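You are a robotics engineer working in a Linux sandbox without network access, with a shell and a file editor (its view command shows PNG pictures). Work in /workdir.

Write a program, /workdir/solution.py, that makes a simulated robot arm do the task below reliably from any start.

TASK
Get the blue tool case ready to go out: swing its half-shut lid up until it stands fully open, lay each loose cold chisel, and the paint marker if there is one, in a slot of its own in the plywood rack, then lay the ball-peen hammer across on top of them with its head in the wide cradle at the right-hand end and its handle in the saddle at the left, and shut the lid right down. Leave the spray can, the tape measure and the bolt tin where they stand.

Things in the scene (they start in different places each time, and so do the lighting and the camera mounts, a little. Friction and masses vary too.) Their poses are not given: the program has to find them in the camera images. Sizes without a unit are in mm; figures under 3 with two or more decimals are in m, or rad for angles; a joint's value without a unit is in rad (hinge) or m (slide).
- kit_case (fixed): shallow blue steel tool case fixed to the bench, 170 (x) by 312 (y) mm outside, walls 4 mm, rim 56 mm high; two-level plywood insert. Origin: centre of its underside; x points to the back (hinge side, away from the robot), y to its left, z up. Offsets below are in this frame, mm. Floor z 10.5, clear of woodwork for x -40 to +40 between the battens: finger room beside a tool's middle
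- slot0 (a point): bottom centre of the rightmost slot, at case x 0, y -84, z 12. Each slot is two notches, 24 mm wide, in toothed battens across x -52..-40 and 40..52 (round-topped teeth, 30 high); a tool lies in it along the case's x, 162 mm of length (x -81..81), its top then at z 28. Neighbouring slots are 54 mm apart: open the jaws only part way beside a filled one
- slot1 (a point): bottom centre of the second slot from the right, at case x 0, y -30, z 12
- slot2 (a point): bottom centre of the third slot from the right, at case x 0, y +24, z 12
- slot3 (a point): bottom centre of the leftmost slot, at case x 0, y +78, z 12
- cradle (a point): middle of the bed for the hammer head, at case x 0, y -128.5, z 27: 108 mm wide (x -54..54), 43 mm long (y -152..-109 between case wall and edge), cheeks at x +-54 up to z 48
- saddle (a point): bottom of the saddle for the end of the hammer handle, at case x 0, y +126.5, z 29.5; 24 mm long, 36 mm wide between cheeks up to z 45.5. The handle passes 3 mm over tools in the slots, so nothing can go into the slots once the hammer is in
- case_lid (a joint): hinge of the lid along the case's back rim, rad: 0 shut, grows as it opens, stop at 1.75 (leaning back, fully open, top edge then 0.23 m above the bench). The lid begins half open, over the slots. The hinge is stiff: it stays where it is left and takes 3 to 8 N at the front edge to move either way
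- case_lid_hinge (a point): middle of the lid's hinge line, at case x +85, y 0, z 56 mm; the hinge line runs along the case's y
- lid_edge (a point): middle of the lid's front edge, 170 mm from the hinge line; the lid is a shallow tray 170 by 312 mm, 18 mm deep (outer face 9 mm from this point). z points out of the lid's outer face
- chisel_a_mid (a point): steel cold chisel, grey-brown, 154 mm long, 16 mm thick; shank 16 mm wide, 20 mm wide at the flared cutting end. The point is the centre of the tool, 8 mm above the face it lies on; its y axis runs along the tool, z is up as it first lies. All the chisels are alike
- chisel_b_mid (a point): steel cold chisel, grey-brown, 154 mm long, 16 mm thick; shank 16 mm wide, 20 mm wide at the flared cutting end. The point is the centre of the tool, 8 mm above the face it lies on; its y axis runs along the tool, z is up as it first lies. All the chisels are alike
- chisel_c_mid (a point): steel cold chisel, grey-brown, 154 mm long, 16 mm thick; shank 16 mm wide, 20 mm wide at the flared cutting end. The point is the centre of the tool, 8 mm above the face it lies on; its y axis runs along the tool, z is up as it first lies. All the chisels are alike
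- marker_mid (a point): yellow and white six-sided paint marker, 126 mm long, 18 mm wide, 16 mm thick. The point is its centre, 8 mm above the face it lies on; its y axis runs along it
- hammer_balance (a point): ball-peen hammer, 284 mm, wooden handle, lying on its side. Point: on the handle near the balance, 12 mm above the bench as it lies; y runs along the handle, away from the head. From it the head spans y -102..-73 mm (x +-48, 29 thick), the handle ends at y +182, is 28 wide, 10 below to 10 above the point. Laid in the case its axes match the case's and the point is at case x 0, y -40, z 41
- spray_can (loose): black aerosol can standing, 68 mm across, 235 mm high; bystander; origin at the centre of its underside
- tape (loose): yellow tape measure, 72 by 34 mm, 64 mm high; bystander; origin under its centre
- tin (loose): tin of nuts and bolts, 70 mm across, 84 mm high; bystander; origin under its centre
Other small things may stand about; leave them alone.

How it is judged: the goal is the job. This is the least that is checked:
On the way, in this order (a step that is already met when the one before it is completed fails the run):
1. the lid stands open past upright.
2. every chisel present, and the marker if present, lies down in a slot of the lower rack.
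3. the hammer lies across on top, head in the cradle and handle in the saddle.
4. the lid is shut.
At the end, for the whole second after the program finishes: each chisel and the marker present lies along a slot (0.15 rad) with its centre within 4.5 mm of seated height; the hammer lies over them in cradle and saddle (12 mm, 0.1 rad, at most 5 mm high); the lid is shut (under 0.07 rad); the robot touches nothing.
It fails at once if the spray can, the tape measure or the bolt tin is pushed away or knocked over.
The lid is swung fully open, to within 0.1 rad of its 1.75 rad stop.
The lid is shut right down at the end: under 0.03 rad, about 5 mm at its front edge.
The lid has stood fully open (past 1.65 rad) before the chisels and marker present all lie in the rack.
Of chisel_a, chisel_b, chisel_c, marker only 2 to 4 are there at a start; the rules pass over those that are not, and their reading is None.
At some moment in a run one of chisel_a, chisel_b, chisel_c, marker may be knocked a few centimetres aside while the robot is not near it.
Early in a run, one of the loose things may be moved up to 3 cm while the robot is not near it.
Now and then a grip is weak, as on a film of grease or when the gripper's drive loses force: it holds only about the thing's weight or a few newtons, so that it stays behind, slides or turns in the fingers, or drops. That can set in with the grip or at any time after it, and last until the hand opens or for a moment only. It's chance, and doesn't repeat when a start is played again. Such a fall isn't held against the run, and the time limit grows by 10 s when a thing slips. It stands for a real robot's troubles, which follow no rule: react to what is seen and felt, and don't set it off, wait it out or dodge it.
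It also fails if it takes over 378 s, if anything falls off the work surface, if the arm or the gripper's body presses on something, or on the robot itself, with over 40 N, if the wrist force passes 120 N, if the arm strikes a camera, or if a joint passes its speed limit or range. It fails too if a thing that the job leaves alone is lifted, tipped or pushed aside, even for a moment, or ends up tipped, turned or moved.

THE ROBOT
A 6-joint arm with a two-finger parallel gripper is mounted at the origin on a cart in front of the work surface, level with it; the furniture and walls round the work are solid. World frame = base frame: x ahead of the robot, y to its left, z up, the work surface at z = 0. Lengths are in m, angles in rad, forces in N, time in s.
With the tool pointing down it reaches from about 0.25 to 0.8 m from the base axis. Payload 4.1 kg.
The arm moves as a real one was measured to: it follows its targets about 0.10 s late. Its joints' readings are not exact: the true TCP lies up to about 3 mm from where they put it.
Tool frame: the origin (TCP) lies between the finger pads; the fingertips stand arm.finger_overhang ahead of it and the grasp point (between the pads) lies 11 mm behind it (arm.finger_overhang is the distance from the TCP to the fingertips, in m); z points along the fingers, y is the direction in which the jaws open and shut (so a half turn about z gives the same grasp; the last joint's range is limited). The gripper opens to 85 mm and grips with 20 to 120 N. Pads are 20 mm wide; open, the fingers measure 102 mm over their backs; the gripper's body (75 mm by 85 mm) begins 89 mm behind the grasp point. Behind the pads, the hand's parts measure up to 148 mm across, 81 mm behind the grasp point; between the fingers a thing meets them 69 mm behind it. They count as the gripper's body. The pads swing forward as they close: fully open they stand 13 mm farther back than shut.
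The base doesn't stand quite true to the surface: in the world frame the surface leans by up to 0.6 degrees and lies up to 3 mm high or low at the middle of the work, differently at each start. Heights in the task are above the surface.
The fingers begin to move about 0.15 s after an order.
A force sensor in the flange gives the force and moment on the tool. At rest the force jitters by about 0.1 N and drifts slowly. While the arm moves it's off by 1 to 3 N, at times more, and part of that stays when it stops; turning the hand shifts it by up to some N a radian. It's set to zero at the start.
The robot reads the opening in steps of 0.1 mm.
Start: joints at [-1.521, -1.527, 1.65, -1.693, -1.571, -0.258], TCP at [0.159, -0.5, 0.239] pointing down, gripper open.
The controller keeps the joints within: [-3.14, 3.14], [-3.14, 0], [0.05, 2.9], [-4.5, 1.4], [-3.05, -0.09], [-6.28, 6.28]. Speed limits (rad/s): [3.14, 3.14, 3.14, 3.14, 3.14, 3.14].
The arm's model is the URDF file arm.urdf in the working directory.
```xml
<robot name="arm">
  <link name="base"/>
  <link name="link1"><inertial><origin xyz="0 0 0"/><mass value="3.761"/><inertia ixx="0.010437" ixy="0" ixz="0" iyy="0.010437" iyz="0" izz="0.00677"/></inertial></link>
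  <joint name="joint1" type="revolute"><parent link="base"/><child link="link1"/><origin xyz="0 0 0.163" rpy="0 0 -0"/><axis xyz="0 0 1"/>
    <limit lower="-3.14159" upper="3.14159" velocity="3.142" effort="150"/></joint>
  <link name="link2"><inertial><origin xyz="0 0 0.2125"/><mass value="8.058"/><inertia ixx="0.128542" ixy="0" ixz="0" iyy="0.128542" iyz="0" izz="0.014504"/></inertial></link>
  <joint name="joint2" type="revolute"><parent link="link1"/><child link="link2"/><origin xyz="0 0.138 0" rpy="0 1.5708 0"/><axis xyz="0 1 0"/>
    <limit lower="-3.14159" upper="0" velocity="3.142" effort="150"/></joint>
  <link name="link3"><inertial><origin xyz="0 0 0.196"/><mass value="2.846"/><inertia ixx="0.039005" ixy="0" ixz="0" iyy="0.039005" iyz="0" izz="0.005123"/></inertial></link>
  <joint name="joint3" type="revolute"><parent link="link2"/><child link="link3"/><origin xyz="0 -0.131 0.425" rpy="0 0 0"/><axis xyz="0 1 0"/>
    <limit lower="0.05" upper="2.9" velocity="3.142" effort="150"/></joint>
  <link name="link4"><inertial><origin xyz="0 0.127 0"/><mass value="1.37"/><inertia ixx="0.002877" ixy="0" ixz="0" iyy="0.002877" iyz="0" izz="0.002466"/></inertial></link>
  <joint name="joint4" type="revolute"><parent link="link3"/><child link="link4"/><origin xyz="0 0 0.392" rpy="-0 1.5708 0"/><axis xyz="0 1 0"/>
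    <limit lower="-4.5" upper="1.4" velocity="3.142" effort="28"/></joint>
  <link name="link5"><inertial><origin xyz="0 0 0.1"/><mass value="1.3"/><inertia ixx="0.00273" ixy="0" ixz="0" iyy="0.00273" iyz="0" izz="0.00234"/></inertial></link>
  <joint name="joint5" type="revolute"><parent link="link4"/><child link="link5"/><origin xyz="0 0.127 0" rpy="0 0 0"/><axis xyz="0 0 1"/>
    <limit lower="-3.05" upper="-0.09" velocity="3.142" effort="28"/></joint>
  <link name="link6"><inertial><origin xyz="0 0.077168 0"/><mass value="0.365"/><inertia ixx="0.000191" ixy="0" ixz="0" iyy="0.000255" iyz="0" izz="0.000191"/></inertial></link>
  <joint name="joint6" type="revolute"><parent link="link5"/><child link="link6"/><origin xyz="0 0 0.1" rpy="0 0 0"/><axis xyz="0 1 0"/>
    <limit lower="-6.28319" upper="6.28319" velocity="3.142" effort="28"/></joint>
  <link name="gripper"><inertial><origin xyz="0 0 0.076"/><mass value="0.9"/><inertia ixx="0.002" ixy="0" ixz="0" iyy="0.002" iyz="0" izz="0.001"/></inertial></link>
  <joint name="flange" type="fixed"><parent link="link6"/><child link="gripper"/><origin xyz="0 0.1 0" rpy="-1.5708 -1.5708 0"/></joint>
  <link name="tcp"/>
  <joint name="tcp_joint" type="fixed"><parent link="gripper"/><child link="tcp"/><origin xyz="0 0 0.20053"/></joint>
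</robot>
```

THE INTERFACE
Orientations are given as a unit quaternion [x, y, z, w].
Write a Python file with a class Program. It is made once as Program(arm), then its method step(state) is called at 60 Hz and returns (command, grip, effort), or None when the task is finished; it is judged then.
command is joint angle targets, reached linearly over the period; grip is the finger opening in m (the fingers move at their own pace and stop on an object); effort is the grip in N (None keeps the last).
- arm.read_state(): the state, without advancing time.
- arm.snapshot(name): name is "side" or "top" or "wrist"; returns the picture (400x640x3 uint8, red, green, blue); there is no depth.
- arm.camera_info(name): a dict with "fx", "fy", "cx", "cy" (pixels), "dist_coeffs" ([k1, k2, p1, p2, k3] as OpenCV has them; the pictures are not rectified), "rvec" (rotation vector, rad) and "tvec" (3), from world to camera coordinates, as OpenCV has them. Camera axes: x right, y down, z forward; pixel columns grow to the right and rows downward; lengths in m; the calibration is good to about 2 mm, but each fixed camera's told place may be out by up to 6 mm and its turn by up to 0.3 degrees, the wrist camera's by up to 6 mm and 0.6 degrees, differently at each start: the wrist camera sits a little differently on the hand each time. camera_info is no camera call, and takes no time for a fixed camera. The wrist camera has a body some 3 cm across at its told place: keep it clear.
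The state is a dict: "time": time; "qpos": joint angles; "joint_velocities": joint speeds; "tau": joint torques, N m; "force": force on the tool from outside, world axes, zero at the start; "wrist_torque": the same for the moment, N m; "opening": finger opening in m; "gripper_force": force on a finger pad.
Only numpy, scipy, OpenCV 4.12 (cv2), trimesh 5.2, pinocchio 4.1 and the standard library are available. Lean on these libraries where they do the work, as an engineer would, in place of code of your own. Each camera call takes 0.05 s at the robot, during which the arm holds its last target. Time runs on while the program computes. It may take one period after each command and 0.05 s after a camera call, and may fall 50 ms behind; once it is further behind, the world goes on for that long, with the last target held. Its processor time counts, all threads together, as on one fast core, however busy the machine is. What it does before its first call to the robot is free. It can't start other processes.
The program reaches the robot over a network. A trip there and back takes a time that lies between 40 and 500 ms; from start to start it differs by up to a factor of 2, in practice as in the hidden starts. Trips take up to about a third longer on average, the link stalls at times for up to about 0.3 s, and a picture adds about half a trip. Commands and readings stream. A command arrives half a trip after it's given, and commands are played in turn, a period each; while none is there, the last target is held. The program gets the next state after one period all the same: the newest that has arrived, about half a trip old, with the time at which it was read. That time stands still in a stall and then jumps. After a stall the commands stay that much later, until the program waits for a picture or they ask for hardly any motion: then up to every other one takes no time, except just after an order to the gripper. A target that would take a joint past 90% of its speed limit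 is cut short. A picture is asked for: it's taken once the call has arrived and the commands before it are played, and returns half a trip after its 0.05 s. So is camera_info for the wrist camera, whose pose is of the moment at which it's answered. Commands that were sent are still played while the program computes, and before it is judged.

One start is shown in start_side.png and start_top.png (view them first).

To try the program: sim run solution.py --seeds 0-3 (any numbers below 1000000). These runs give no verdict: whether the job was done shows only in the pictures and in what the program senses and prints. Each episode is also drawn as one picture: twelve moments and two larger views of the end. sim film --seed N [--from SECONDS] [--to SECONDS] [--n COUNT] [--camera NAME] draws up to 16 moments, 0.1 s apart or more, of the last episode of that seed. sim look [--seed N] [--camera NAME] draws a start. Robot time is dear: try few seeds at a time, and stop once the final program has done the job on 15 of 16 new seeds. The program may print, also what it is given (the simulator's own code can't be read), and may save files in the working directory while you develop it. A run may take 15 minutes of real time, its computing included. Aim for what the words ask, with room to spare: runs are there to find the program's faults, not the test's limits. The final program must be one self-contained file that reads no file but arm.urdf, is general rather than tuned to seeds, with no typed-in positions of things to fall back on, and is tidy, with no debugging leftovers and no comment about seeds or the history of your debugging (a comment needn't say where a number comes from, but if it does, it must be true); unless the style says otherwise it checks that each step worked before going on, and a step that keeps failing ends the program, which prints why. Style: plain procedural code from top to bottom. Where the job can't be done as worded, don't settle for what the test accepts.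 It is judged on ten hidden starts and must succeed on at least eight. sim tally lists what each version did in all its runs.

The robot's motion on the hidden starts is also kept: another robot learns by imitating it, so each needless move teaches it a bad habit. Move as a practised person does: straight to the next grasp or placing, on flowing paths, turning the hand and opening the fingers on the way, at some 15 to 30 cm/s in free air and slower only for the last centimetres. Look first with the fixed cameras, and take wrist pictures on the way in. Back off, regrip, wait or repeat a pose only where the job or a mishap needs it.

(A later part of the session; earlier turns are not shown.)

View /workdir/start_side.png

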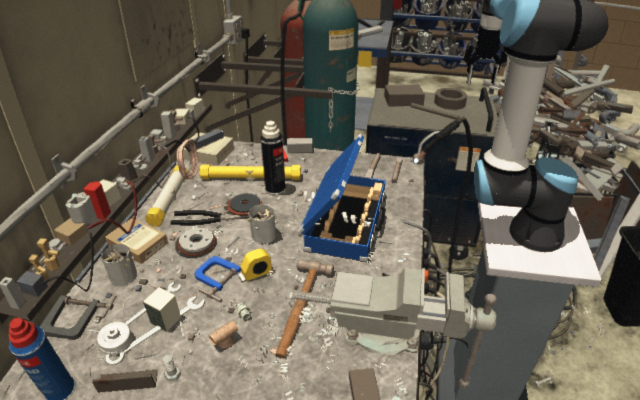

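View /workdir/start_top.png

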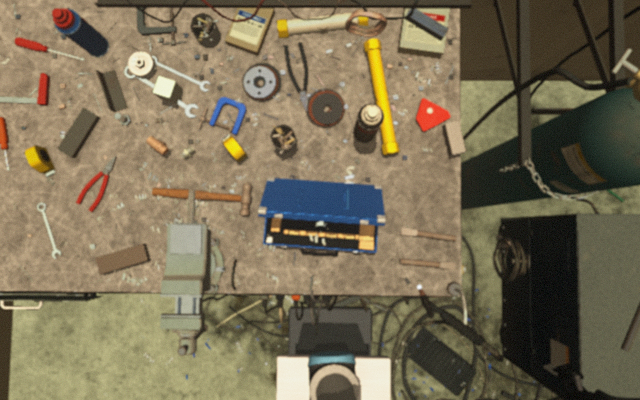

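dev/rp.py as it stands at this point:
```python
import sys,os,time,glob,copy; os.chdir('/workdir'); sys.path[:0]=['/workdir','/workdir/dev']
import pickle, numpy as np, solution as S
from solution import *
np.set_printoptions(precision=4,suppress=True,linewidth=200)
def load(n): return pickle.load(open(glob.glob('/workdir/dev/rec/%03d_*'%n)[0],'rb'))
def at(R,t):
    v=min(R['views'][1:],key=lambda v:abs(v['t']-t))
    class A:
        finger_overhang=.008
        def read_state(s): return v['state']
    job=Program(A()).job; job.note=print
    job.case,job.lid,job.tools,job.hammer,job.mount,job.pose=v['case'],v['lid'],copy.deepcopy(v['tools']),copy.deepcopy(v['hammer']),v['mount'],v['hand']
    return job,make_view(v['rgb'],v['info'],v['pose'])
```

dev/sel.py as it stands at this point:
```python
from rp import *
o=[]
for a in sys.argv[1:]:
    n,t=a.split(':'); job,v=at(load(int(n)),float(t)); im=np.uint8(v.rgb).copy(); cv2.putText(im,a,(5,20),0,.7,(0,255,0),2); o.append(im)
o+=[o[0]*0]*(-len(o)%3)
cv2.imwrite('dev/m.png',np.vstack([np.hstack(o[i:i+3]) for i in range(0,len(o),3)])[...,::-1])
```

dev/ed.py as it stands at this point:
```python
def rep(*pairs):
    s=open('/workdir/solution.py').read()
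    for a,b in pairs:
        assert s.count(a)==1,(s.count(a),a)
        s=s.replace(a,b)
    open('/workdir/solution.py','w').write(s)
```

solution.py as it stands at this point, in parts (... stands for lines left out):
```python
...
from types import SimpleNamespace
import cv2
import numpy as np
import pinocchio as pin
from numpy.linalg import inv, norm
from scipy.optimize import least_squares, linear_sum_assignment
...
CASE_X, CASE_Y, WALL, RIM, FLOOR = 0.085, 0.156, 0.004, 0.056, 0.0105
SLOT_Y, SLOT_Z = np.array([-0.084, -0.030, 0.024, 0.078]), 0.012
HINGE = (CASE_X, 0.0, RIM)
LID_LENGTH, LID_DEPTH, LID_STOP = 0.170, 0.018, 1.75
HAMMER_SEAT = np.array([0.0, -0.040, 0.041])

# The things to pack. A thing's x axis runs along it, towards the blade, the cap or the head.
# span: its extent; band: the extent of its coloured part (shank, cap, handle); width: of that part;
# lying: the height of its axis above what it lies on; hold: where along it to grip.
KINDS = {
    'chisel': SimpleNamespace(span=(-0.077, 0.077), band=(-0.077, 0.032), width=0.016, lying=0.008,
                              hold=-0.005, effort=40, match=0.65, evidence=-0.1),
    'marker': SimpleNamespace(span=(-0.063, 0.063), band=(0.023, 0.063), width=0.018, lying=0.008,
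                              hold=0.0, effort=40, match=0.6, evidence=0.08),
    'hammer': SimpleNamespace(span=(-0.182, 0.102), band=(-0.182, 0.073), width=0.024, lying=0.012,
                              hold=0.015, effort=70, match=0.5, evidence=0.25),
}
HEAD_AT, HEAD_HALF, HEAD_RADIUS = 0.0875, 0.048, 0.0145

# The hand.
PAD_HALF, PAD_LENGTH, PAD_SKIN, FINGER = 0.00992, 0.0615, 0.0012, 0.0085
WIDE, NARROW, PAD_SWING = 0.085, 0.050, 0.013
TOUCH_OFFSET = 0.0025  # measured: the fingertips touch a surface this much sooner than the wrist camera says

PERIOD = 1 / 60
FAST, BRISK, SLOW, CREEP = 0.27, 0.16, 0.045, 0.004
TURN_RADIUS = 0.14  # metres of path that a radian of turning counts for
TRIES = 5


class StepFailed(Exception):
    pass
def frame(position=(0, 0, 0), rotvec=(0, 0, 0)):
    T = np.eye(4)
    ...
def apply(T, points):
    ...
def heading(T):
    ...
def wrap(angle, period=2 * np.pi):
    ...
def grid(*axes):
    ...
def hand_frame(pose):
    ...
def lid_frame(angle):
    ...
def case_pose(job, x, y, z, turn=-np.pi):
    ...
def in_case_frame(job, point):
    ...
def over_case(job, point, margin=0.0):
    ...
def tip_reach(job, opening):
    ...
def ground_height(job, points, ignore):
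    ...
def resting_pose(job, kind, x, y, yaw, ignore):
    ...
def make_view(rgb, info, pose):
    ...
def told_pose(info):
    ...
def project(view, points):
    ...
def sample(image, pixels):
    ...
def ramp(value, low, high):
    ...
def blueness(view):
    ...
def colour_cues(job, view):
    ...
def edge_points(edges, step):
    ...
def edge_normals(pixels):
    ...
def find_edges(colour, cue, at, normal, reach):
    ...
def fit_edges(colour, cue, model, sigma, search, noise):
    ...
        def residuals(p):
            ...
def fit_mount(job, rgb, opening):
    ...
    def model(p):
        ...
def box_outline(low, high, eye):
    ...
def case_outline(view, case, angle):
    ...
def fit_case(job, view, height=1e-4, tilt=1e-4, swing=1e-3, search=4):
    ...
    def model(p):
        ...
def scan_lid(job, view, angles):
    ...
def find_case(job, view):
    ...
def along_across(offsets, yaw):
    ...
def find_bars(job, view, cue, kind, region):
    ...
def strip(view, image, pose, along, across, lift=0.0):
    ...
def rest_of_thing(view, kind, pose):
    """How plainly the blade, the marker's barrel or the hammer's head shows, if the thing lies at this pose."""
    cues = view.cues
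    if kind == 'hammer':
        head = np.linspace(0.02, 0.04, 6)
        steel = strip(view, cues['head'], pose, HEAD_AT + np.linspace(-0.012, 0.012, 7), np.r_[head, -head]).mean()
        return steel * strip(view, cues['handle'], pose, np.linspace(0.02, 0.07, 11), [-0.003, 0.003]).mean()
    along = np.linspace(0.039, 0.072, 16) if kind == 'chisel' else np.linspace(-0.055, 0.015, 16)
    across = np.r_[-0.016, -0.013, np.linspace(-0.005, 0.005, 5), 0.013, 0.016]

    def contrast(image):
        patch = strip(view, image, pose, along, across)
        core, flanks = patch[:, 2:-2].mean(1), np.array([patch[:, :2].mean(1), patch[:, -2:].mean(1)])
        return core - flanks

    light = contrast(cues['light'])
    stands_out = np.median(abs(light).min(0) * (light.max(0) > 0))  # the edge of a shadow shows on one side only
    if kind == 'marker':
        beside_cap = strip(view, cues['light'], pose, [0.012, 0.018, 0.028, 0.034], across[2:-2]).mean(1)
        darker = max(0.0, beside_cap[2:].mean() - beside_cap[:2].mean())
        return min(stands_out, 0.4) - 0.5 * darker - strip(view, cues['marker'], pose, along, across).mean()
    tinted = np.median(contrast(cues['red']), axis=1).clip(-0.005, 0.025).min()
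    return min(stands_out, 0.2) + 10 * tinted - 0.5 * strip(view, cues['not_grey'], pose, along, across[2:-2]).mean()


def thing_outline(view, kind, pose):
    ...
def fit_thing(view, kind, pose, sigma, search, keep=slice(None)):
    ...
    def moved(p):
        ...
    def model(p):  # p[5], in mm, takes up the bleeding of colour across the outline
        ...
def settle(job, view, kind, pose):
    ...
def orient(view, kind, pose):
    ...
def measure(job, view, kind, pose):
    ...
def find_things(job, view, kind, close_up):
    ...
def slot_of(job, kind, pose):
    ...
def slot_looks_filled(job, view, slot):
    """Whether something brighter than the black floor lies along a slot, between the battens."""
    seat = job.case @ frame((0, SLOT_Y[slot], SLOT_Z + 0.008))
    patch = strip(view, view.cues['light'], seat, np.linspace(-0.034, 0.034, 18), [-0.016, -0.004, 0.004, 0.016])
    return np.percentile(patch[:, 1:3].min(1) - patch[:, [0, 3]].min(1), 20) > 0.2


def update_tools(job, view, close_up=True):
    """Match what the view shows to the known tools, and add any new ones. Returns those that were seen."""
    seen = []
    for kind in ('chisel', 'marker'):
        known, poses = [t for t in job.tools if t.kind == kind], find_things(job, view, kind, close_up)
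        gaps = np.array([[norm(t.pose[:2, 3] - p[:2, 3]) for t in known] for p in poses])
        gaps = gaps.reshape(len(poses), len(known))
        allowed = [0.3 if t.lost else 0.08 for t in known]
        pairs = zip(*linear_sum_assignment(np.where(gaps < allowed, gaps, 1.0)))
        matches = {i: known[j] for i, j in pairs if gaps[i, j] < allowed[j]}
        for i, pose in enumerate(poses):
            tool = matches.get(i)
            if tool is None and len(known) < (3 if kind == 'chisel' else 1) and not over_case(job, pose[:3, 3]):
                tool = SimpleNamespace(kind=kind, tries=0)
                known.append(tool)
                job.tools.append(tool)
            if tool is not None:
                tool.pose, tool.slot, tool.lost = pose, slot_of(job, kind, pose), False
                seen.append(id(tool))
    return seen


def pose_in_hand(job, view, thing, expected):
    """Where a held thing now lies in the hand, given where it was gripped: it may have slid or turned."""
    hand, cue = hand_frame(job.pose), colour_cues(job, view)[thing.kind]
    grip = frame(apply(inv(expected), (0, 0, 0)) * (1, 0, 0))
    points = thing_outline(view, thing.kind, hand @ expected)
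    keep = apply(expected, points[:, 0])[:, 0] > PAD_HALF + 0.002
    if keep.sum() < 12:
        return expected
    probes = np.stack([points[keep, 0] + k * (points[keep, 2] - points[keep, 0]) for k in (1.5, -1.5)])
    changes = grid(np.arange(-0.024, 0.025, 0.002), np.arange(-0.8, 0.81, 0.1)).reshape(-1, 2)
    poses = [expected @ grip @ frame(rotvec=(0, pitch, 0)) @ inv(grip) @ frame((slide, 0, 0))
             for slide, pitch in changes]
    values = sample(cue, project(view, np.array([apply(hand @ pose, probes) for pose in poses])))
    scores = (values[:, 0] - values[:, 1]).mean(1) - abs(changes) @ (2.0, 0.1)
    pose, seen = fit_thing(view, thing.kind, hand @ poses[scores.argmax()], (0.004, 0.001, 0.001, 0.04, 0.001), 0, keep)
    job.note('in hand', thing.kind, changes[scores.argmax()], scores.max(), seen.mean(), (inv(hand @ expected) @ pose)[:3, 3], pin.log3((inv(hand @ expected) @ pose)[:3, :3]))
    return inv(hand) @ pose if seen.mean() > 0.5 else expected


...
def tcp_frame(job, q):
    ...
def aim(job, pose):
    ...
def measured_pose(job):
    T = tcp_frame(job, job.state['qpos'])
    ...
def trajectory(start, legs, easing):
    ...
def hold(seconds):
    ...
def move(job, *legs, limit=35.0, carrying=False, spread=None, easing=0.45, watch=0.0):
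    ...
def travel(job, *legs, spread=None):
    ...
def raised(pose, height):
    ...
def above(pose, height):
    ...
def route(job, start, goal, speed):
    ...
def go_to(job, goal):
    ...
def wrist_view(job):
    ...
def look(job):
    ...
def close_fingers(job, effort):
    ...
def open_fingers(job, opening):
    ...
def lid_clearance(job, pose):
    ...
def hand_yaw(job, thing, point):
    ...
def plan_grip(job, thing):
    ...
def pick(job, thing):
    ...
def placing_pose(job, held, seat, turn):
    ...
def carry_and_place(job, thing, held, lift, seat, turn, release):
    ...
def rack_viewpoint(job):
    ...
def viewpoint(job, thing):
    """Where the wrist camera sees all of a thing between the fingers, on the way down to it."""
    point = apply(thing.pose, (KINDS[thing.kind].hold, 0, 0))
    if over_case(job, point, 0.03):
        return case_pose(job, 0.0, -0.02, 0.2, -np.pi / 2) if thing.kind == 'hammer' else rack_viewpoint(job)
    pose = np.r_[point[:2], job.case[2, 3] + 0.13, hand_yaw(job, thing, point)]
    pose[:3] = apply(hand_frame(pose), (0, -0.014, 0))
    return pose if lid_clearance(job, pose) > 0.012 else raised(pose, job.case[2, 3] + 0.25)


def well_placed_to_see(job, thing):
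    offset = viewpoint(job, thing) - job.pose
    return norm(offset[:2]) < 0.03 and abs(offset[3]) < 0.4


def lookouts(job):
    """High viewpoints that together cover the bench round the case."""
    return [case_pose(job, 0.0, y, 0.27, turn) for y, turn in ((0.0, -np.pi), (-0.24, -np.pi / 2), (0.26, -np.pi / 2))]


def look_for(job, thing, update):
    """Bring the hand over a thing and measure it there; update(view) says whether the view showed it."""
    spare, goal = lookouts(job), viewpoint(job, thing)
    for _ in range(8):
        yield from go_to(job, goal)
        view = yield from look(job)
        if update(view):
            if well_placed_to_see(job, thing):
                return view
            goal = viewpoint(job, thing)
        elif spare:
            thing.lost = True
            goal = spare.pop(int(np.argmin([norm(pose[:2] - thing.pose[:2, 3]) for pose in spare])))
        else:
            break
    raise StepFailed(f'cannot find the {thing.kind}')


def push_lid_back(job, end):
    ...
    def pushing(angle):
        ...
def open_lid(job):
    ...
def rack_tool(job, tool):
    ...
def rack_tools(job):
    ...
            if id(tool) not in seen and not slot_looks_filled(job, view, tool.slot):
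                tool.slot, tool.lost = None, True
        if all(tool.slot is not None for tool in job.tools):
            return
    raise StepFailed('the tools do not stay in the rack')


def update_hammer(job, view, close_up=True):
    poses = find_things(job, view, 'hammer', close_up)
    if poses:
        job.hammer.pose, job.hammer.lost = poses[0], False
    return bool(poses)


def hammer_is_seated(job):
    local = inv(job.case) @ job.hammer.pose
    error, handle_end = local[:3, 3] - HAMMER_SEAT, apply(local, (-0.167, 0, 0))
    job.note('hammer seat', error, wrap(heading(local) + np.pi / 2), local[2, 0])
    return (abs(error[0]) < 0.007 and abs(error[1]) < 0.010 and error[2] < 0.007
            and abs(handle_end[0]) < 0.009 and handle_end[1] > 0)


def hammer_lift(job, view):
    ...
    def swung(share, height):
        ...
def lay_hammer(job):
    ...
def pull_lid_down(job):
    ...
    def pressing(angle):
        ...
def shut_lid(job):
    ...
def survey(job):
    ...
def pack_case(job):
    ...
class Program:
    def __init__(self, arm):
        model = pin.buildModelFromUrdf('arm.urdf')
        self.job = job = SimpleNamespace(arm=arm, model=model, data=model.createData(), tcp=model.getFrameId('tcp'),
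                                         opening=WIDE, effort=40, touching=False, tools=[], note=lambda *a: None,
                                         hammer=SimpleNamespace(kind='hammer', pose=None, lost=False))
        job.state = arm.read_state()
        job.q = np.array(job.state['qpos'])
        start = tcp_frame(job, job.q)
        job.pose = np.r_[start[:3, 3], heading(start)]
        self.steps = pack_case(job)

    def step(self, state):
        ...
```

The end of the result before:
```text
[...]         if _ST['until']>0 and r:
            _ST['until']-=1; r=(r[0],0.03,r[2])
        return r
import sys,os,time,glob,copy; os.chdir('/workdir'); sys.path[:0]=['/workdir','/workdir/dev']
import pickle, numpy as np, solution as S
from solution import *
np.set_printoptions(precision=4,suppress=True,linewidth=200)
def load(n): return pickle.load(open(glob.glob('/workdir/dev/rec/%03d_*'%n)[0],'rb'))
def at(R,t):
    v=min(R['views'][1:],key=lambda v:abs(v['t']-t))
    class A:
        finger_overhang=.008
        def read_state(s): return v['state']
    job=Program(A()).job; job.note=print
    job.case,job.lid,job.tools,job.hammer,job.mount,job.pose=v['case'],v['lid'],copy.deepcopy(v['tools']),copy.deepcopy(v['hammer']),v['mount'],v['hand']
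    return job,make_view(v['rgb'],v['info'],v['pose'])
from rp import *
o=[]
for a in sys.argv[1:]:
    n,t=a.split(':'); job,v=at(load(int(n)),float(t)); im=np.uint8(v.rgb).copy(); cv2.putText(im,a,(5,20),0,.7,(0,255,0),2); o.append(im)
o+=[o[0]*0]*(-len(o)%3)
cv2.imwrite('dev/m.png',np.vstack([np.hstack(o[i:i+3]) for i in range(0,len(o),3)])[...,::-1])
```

```bash
cd /workdir/dev; cat t3.py; head -20 t3.txt; cat > n.py <<'E'
from rp import *
for n in range(8,16):
    R=load(n)
    for t,a in R['notes']:
        if a[0]=='in hand': print(n,'%.1f'%t,*a)
E
python n.py; python sel.py 15:27.4 14:27 15:22
```

View /workdir/dev/m.png

```text
import sys,os,time; os.chdir('/workdir'); sys.path[:0]=['/workdir','/workdir/dev']
import pickle, numpy as np, solution as S
from solution import *
np.set_printoptions(precision=3,suppress=True,linewidth=200)
d=pickle.load(open('dev/p1.pkl','rb'))
class A:
    finger_overhang=.008
    def read_state(s): return d['start'][2]
o=[]
for s in range(60):
    job=Program(A()).job; N=[]; job.note=lambda *a:N.append(a)
    im=cv2.imread(f'dev/top_{s}.png')[...,::-1].copy(); v=make_view(im,d['top'][1],told_pose(d['top'][1]))
    find_case(job,v); update_tools(job,v,False); update_hammer(job,v,False)
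    ev=N
    print(s,job.case[:2,3],'%.2f %.2f'%(heading(job.case),job.lid),' | '.join('%s %.2f %s x%.2f'%(e[0][0],e[1],e[2],e[4][0]) for e in ev))
    b=cv2.resize(im,None,fx=1.1,fy=1.1)
    for t in job.tools+[job.hammer]:
        if t.pose is not None: a,c=np.int32(project(v,apply(t.pose,[[x,0,0] for x in KINDS[t.kind].span]))*1.1); cv2.arrowedLine(b,tuple(a),tuple(c),(0,255,0) if t.kind!='marker' else (255,0,255),1,tipLength=.1)
    o.append(b[170:330,140:520])
cv2.imwrite('dev/m.png',np.vstack([np.hstack(o[i*5:i*5+5]) for i in range(12)])[...,::-1])
0 [0.534 0.003] -0.11 1.03 c 0.96 [-0.02, 0.32] x0.16 | c 0.94 [-0.34, 0.28] x0.00 | m 0.86 [-0.11, 0.4] x-0.08 | h 0.87 [0.31, 0.9] x0.04
1 [0.544 0.055] 0.02 0.99 c 0.91 [0.02, 0.27] x0.14 | m 0.86 [-0.11, 0.4] x-0.11 | h 0.86 [0.05, 0.93] x0.09
2 [0.548 0.033] 0.04 0.80 c 0.88 [0.0, 0.27] x0.12 | m 0.85 [-0.09, 0.4] x-0.12 | h 0.78 [0.24, 0.89] x0.08
3 [0.561 0.022] 0.11 0.78 c 0.96 [0.03, 0.24] x-0.14 | c 0.93 [0.25, -0.08] x0.09 | m 0.85 [-0.14, 0.4] x-0.06 | h 0.86 [0.28, 0.92] x0.12
4 [0.53  0.059] -0.00 0.97 c 0.96 [0.04, 0.28] x0.05 | c 0.89 [0.04, 0.25] x-0.11 | m 0.83 [-0.1, 0.37] x-0.03 | h 0.79 [0.27, 0.92] x0.04
5 [0.531 0.028] 0.00 0.98 c 0.95 [0.03, 0.22] x0.14 | c 0.89 [0.16, 0.07] x-0.02 | m 0.78 [-0.12, 0.28] x-0.09 | h 0.81 [0.25, 0.88] x0.07
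6 [0.549 0.019] 0.09 0.87 c 0.97 [-0.01, 0.25] x-0.14 | c 0.92 [-0.24, 0.31] x-0.05 | m 0.77 [-0.15, 0.36] x0.10 | h 0.84 [0.1, 0.9] x0.11
7 [0.545 0.044] -0.09 1.03 c 0.94 [0.04, 0.36] x0.00 | c 0.94 [-0.3, 0.28] x0.10 | c 0.90 [0.26, 0.05] x-0.07 | m 0.87 [-0.08, 0.4] x0.18 | h 0.98 [0.13, 0.91] x0.05
8 [0.538 0.024] -0.04 0.92 c 0.95 [0.06, 0.12] x-0.09 | c 0.94 [0.15, -0.16] x0.15 | h 0.86 [0.2, 0.87] x0.06
9 [ 0.55  -0.004] 0.08 0.87 c 0.96 [-0.01, 0.29] x0.09 | c 0.94 [-0.28, 0.3] x-0.06 | h 0.88 [0.28, 0.88] x0.11
10 [0.546 0.069] -0.06 1.08 c 0.89 [-0.01, 0.22] x0.16 | m 0.79 [0.18, 0.4] x0.08 | h 0.87 [0.12, 0.93] x0.05
11 [0.511 0.045] -0.10 0.97 c 0.95 [-0.02, 0.29] x0.08 | c 0.92 [0.05, 0.36] x0.17 | m 0.90 [-0.19, 0.4] x0.01 | h 0.87 [0.26, 0.88] x0.06
12 [0.531 0.065] -0.09 0.85 c 0.94 [0.01, 0.33] x0.17 | m 0.81 [0.21, 0.4] x0.08 | h 0.97 [0.04, 0.91] x0.08
13 [0.56  0.003] 0.07 0.75 c 0.96 [-0.01, 0.31] x0.11 | m 0.83 [-0.14, 0.4] x-0.12 | h 0.91 [0.28, 0.9] x0.11
14 [0.535 0.02 ] 0.12 1.00 c 0.95 [0.01, 0.27] x0.10 | c 0.93 [0.27, 0.02] x0.02 | m 0.88 [-0.1, 0.38] x-0.15 | h 0.87 [0.13, 0.92] x0.08
15 [0.533 0.03 ] 0.10 0.79 c 0.95 [-0.01, 0.21] x0.03 | c 0.91 [-0.17, 0.27] x-0.05 | c 0.91 [0.23, 0.06] x-0.13 | h 0.90 [0.15, 0.9] x0.12
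16 [0.555 0.026] -0.10 1.02 c 0.92 [-0.03, 0.28] x0.08 | c 0.87 [0.22, -0.13] x-0.09 | h 0.91 [0.03, 0.86] x0.04
17 [0.567 0.   ] -0.06 0.86 c 0.91 [0.22, -0.03] x0.13 | c 0.89 [-0.46, 0.27] x0.05 | m 0.85 [-0.14, 0.4] x-0.01 | h 0.85 [0.07, 0.9] x0.04
18 [0.525 0.021] 0.04 0.86 c 0.95 [-0.11, 0.32] x-0.02 | c 0.94 [0.04, 0.17] x-0.11 | c 0.89 [0.27, -0.05] x0.05 | m 0.87 [-0.14, 0.4] x0.13 | h 0.88 [0.26, 0.88] x0.11
19 [0.558 0.062] -0.04 1.05 c 0.90 [0.27, -0.2] x-0.02 | m 0.83 [0.2, 0.4] x0.05 | h 0.87 [0.24, 0.87] x0.05
9 14.8 in hand chisel [ 0. -0.] 0.9568675160408019 1.0 [-0.0005 -0.0004  0.0001] [ 0.    -0.006 -0.   ]
9 23.9 in hand marker [ 0.  -0.1] 0.9848234558105469 1.0 [-0.0006 -0.0002 -0.0005] [-0.     -0.0264  0.    ]
9 33.5 in hand chisel [0.  0.1] 0.8587514066696167 1.0 [ 0.0005 -0.     -0.0005] [0.     0.0734 0.0002]
9 45.3 in hand hammer [ 0. -0.] 0.5948554873466491 1.0 [-0.0011 -0.001  -0.0012] [-0.      0.0178 -0.0009]
10 14.4 in hand marker [ 0. -0.] 0.9999999999999999 1.0 [-0.0009 -0.0001  0.0001] [ 0.     -0.0024 -0.    ]
10 23.3 in hand chisel [0.  0.1] 0.9380654001235962 1.0 [ 0.0008  0.0001 -0.0005] [0.     0.0642 0.0001]
10 33.3 in hand chisel [ 0. -0.] 0.9999999999999999 1.0 [-0.0002 -0.0001  0.0001] [-0.     -0.0071 -0.    ]
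10 44.8 in hand hammer [ 0. -0.] 0.575926899909973 1.0 [-0.0007 -0.0011 -0.0012] [-0.      0.0184 -0.0009]
11 14.7 in hand chisel [ 0. -0.] 0.9780064821243285 1.0 [ 0.0001 -0.0002  0.    ] [-0.     -0.0052 -0.    ]
11 24.0 in hand marker [ 0. -0.] 0.9897946119308471 1.0 [-0.0006 -0.0001  0.    ] [0.     0.0118 0.0001]
11 33.6 in hand chisel [ 0. -0.] 0.9856605529785155 1.0 [-0.0002 -0.0001  0.    ] [-0.      0.0008  0.    ]
11 45.2 in hand hammer [ 0. -0.] 0.6277052164077758 0.8928571428571429 [-0.0004 -0.0008 -0.0007] [-0.      0.0204 -0.0004]
12 14.1 in hand chisel [ 0. -0.] 0.9952504038810729 1.0 [ 0.0001 -0.0006  0.0001] [-0.     -0.0038 -0.    ]
12 23.0 in hand chisel [ 0. -0.] 0.9951000213623046 1.0 [-0.0001 -0.0005  0.0001] [-0.      0.0058  0.    ]
12 32.4 in hand marker [ 0. -0.] 0.9999999999999999 1.0 [-0.0002 -0.0001 -0.0001] [ 0.     -0.0001 -0.0001]
12 44.2 in hand hammer [ 0. -0.] 0.6516471505165099 1.0 [-0.0005 -0.0009 -0.0015] [-0.      0.0038 -0.001 ]
13 20.9 in hand chisel [ 0. -0.] 0.9793453216552733 1.0 [-0.0001 -0.0003  0.0001] [ 0.      0.0004 -0.    ]
14 21.1 in hand chisel [-0.002  0.2  ] 0.7459387073516847 1.0 [-0.001  -0.0005 -0.0008] [-0.     0.201 -0.   ]
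14 39.0 in hand chisel [-0.002  0.1  ] 0.5693060741424562 0.7222222222222222 [-0.0014  0.0001 -0.0004] [0.     0.1069 0.    ]
15 18.0 in hand chisel [0.  0.1] 0.8750587606430054 1.0 [ 0.0002  0.     -0.0005] [0.     0.0747 0.0001]
15 31.5 in hand chisel [-0.002  0.5  ] 0.8229660592079163 0.9736842105263158 [-0.0054  0.0002 -0.    ] [-0.0001  0.5579 -0.0004]
15 37.8 in hand chisel [-0.002  0.1  ] 0.9535040245056153 1.0 [-0.0023 -0.0001  0.    ] [-0.      0.0939 -0.    ]
15 52.2 in hand chisel [ 0.002 -0.   ] 0.9778676710128783 1.0 [0.0021 0.0001 0.    ] [-0.      0.0011  0.    ]
15 68.6 in hand marker [ 0. -0.] 0.9999999999999999 1.0 [ 0.0003 -0.     -0.0001] [ 0.      0.0081 -0.0001]
15 84.2 in hand hammer [ 0. -0.] 0.6614604592323302 1.0 [-0.0013 -0.0006 -0.0002] [ 0.      0.0168 -0.0001]
```

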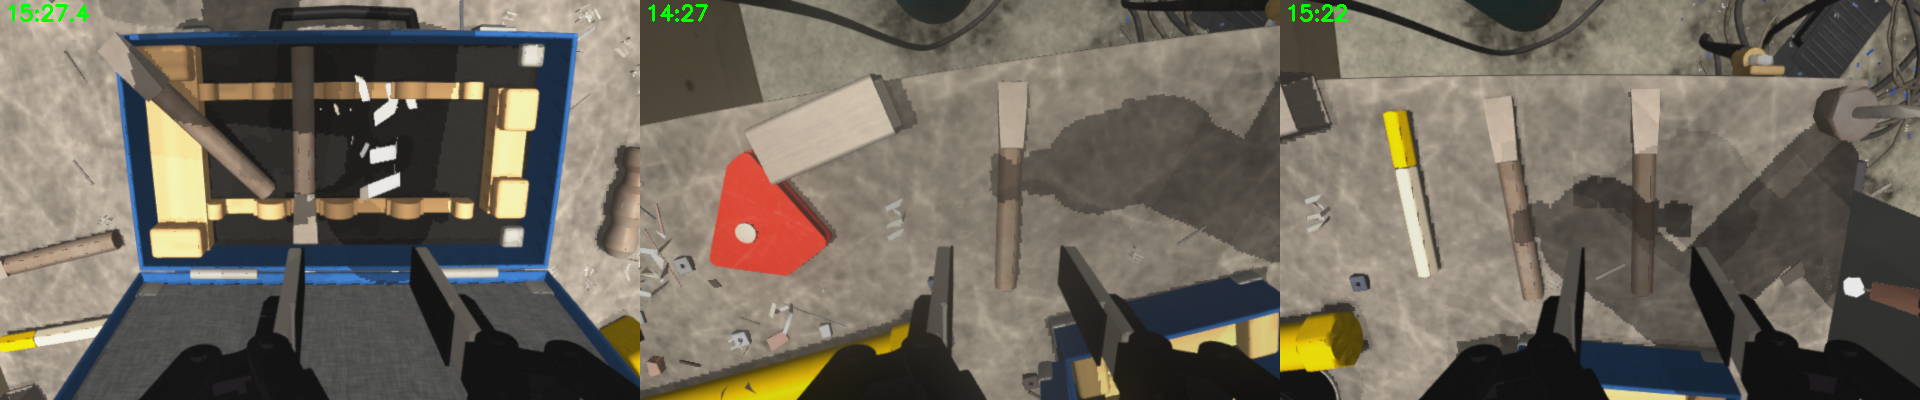

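```bash
cd /workdir/dev; cp ../solution.py sol_before_fixes.py; cat > e9.py <<'E'
from ed import rep
rep(
("""hold=-0.005, effort=40, match=0.65""","""hold=-0.005, effort=25, match=0.65"""),
("""hold=0.0, effort=40, match=0.6,""","""hold=0.0, effort=25, match=0.6,"""),
("""hold=0.015, effort=70,""","""hold=0.015, effort=50,"""),
("""# lying: the height of its axis above what it lies on; hold: where along it to grip.""",
"""# lying: the height of its axis above what it lies on; hold, effort: where along it to grip, and how hard;
# match, evidence: the least scores, for its coloured part and for the rest of it, that count as a sighting."""),
("""FAST, BRISK, SLOW, CREEP = 0.27, 0.16, 0.045, 0.004""","""FAST, BRISK, SLOW, WARY, CREEP = 0.27, 0.16, 0.045, 0.012, 0.004"""),
("""10 * tinted - 0.5 * strip(view, cues['not_grey'], pose, along, across[2:-2]).mean()""",
 """10 * tinted - strip(view, cues['not_grey'], pose, along, across[2:-2]).mean()"""),
("""def update_tools(job, view, close_up=True):""",
'''def gap(thing, pose):
    """How far a sighting is from where a thing was thought to be, whichever way round it lies."""
    middle = (np.mean(KINDS[thing.kind].band), 0, 0)
    turn = wrap(heading(pose) - heading(thing.pose), np.pi)
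    return norm((apply(pose, middle) - apply(thing.pose, middle))[:2]) + 0.02 * abs(turn)


def leeway(thing):
    """The largest gap at which a sighting can still be this thing."""
    return 0.4 if thing.lost else 0.09 if thing.slot is None else 0.015


def update_tools(job, view, close_up=True):'''),
("""        gaps = np.array([[norm(t.pose[:2, 3] - p[:2, 3]) for t in known] for p in poses])
        gaps = gaps.reshape(len(poses), len(known))
        allowed = [0.3 if t.lost else 0.08 for t in known]
""","""        gaps = np.array([[gap(t, pose) for t in known] for pose in poses]).reshape(len(poses), len(known))
        allowed = [leeway(t) for t in known]
"""),
("""def pose_in_hand(job, view, thing, expected):
    \"\"\"Where a held thing now lies in the hand, given where it was gripped: it may have slid or turned.\"\"\"
""",'''def update_hammer(job, view, close_up=True):
    poses = find_things(job, view, 'hammer', close_up)
    if poses:
        job.hammer.pose, job.hammer.lost = poses[0], False
    return bool(poses)


def glimpse(job, view, thing):
    """Place a partly hidden thing roughly, by the nearest sighting that is no other tool. Says if there is one."""
    others = [t for t in job.tools if t is not thing and t.kind == thing.kind]
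    poses = [pose for pose in find_things(job, view, thing.kind, close_up=False)
             if gap(thing, pose) < leeway(thing) and all(gap(t, pose) > 0.025 for t in others)]
    if poses:
        thing.pose = min(poses, key=lambda pose: gap(thing, pose))
    return bool(poses)


def pose_in_hand(job, view, thing, expected):
    """Where a held thing now lies in the hand, as it may have slid or turned since the grip; None if not seen."""
'''),
("""    if keep.sum() < 12:
        return expected
""","""    if keep.sum() < 12:
        return None
"""),
("abs(changes) @ (2.0, 0.1)","abs(changes) @ (2.0, 0.25)"),
("if seen.mean() > 0.5 else expected","if seen.mean() > 0.5 else None"),
('''def update_hammer(job, view, close_up=True):
    poses = find_things(job, view, 'hammer', close_up)
    if poses:
        job.hammer.pose, job.hammer.lost = poses[0], False
    return bool(poses)


def hammer_is_seated''','def hammer_is_seated'),
("hammer=SimpleNamespace(kind='hammer', pose=None, lost=False)","hammer=SimpleNamespace(kind='hammer', pose=None, slot=None, lost=False)"),
("tool = SimpleNamespace(kind=kind, tries=0)","tool = SimpleNamespace(kind=kind, tries=0, home=None)"),
# viewpoints
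("""    if over_case(job, point, 0.03):
        return case_pose(job, 0.0, -0.02, 0.2, -np.pi / 2) if thing.kind == 'hammer' else rack_viewpoint(job)
    pose = np.r_[point[:2], job.case[2, 3] + 0.13, hand_yaw(job, thing, point)]
""","""    at_case = over_case(job, point, 0.03)
    if at_case and thing.kind != 'hammer':
        return rack_viewpoint(job)
    pose = np.r_[point[:2], job.case[2, 3] + (0.2 if at_case else 0.13), hand_yaw(job, thing, point)]
"""),
("""def well_placed_to_see(job, thing):
    offset = viewpoint(job, thing) - job.pose
    return norm(offset[:2]) < 0.03 and abs(offset[3]) < 0.4


""",""),
("""        if update(view):
            if well_placed_to_see(job, thing):
                return view
            goal = viewpoint(job, thing)
""","""        measured = update(view)
        if measured or glimpse(job, view, thing):
            goal = viewpoint(job, thing)
            if norm((goal - job.pose)[:2]) < (0.03 if measured else 0.01) and abs(goal[3] - job.pose[3]) < 0.4:
                return view
"""),
)
E
python e9.py; cat > ev.py <<'E'
from rp import *
for n in range(9,16):
    R=load(n)
    for v in R['views'][2:]:
        if v['case'] is None: continue
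        job,view=at(R,v['t']); N=[]; job.note=lambda *a:N.append(a)
        find_things(job,view,'chisel',True)
        for a in N:
            if max(a[2])<0.1 or abs(a[2][0]-a[2][1])<0.15: print(n,'%.1f'%v['t'],*a)
E
python ev.py; python t3.py > t3b.txt; grep -o "c 0.[0-9]* \[[^]]*\]" t3b.txt | tr -d '[],' | awk '{m=($3>$4)?$3:$4; d=$3-$4; if(d<0)d=-d; print d,m}' | sort -n | head -5;  grep -o "c 0.[0-9]* \[[^]]*\]" t3b.txt | tr -d '[],' | awk '{m=($3>$4)?$3:$4;  print m}' | sort -n | head -5
```

```text
9 4.1 chisel 0.92 [-0.04, 0.0] True [-0.1365 -0.2677  0.0079] -1.739
9 4.1 chisel 0.77 [-0.89, 0.0] False [ 0.0819 -0.3396  0.008 ] -1.674
9 10.1 chisel 0.83 [0.02, 0.15] True [-0.1452 -0.2723  0.0081] -1.737
9 14.8 chisel 0.75 [-0.24, -0.54] False [ 0.0065 -0.026   0.0265] -2.863
9 33.5 chisel 0.7 [-0.39, -0.41] False [-0.0055  0.0826  0.0276] -2.872
10 4.2 chisel 0.68 [0.0, 0.0] False [-0.013  -0.2759  0.008 ] 1.528
10 7.6 chisel 0.85 [0.12, 0.0] False [-0.0207 -0.2775  0.008 ] 1.532
10 14.4 chisel 0.95 [-0.53, 0.0] False [ 0.1463 -0.2835  0.008 ] -1.318
10 23.3 chisel 0.82 [-0.28, -0.25] False [0.0038 0.0298 0.0207] -0.017
10 28.2 chisel 0.93 [0.02, 0.15] True [ 0.1422 -0.2853  0.0081] -1.317
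10 33.3 chisel 0.77 [0.01, -0.75] False [0.002  0.0839 0.0246] -3.104
11 4.5 chisel 0.95 [-0.03, 0.0] True [ 0.0638 -0.3078  0.0081] -1.455
11 7.7 chisel 0.98 [0.03, 0.17] True [ 0.0464 -0.3057  0.008 ] -1.455
11 7.7 chisel 0.75 [0.02, 0.0] False [-0.112  -0.2577  0.008 ] 1.377
11 14.7 chisel 0.83 [-0.15, -0.44] False [ 0.0054 -0.0262  0.0253] -3.017
11 33.6 chisel 0.8 [-0.17, -0.38] False [0.0044 0.0822 0.0252] -3.019
12 3.9 chisel 0.97 [0.03, 0.0] False [-0.132  -0.2145  0.008 ] 1.712
12 14.1 chisel 0.8 [-0.31, -0.57] False [ 0.0061 -0.0255  0.027 ] -2.853
12 23.0 chisel 0.81 [-0.25, -0.51] False [0.0057 0.0281 0.0268] -2.85
13 7.5 chisel 0.91 [-0.13, 0.0] True [-0.085  -0.2911  0.008 ] -1.574
13 7.5 chisel 0.8 [0.04, -0.19] True [ 0.1559 -0.2694  0.008 ] 1.658
13 14.9 chisel 0.75 [0.04, -0.02] True [-0.0553 -0.2303  0.0082] -2.869
13 14.9 chisel 0.72 [-0.35, 0.0] False [ 0.1647 -0.3144  0.008 ] -1.487
13 20.9 chisel 0.77 [-0.12, -0.29] False [ 0.007  -0.0268  0.0231] -3.074
13 37.7 chisel 0.81 [-0.73, -0.66] True [ 0.0036 -0.052   0.0209] 0.449
14 4.3 chisel 0.87 [-0.4, -0.06] False [ 0.0947 -0.2855  0.008 ] -1.713
14 15.0 chisel 0.96 [-0.37, 0.0] False [ 0.0959 -0.2739  0.008 ] -1.714
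14 21.1 chisel 0.84 [-0.62, 0.0] False [ 0.0954 -0.2731  0.008 ] -1.711
14 53.4 chisel 0.95 [0.09, -1.05] True [-0.0029  0.0272  0.0201] -3.034
14 60.4 chisel 0.68 [-0.49, -0.95] False [-0.0286 -0.0524  0.0515] -2.885
15 4.1 chisel 0.9 [-0.81, 0.04] True [ 0.0991 -0.2687  0.0079] -1.439
15 4.1 chisel 0.9 [-0.45, -0.04] True [ 0.0058 -0.2842  0.0079] -1.55
15 9.4 chisel 0.74 [0.06, 0.14] False [-0.0005 -0.303   0.008 ] -1.551
15 13.4 chisel 0.74 [0.08, 0.09] False [-0.0006 -0.3029  0.008 ] -1.55
15 18.0 chisel 0.92 [-0.93, 0.0] False [ 0.0954 -0.2713  0.008 ] -1.436
15 18.0 chisel 0.77 [0.08, -0.25] False [-0.0024 -0.0257  0.026 ] -3.109
15 27.4 chisel 0.97 [-0.54, 0.0] True [ 0.0964 -0.2721  0.008 ] -1.435
15 27.4 chisel 0.88 [-0.1, 0.03] True [-0.0236 -0.1074  0.0459] -2.544
15 34.4 chisel 0.95 [-0.49, 0.0] True [ 0.0958 -0.2724  0.008 ] -1.434
15 37.8 chisel 0.83 [0.07, -0.6] False [0.0095 0.0289 0.0415] -3.135
15 48.1 chisel 0.8 [-0.18, -0.14] False [ 0.0055 -0.0329  0.0406] -0.075
15 52.2 chisel 0.78 [-0.16, -0.17] False [0.0012 0.0805 0.0245] -3.095
15 64.9 chisel 0.97 [-0.01, -0.06] False [-0.0476 -0.0435  0.0488] 3.054
15 68.6 chisel 0.92 [-0.03, -0.2] False [-0.0553 -0.0417  0.052 ] -3.127
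Traceback (most recent call last):
  File "/workdir/dev/t3.py", line 15, in <module>
    print(s,job.case[:2,3],'%.2f %.2f'%(heading(job.case),job.lid),' | '.join('%s %.2f %s x%.2f'%(e[0][0],e[1],e[2],e[4][0]) for e in ev))
                                                                   ~~~~~~~~~~^^^^^^^^^^^^^^^^^^^^^^^^^^^^^^^^^^^^^^^^^^^^^^^^^^^^^^^^^^^^
  File "/workdir/dev/t3.py", line 15, in <genexpr>
    print(s,job.case[:2,3],'%.2f %.2f'%(heading(job.case),job.lid),' | '.join('%s %.2f %s x%.2f'%(e[0][0],e[1],e[2],e[4][0]) for e in ev))
                                                                                                                    ~^^^
IndexError: tuple index out of range
```

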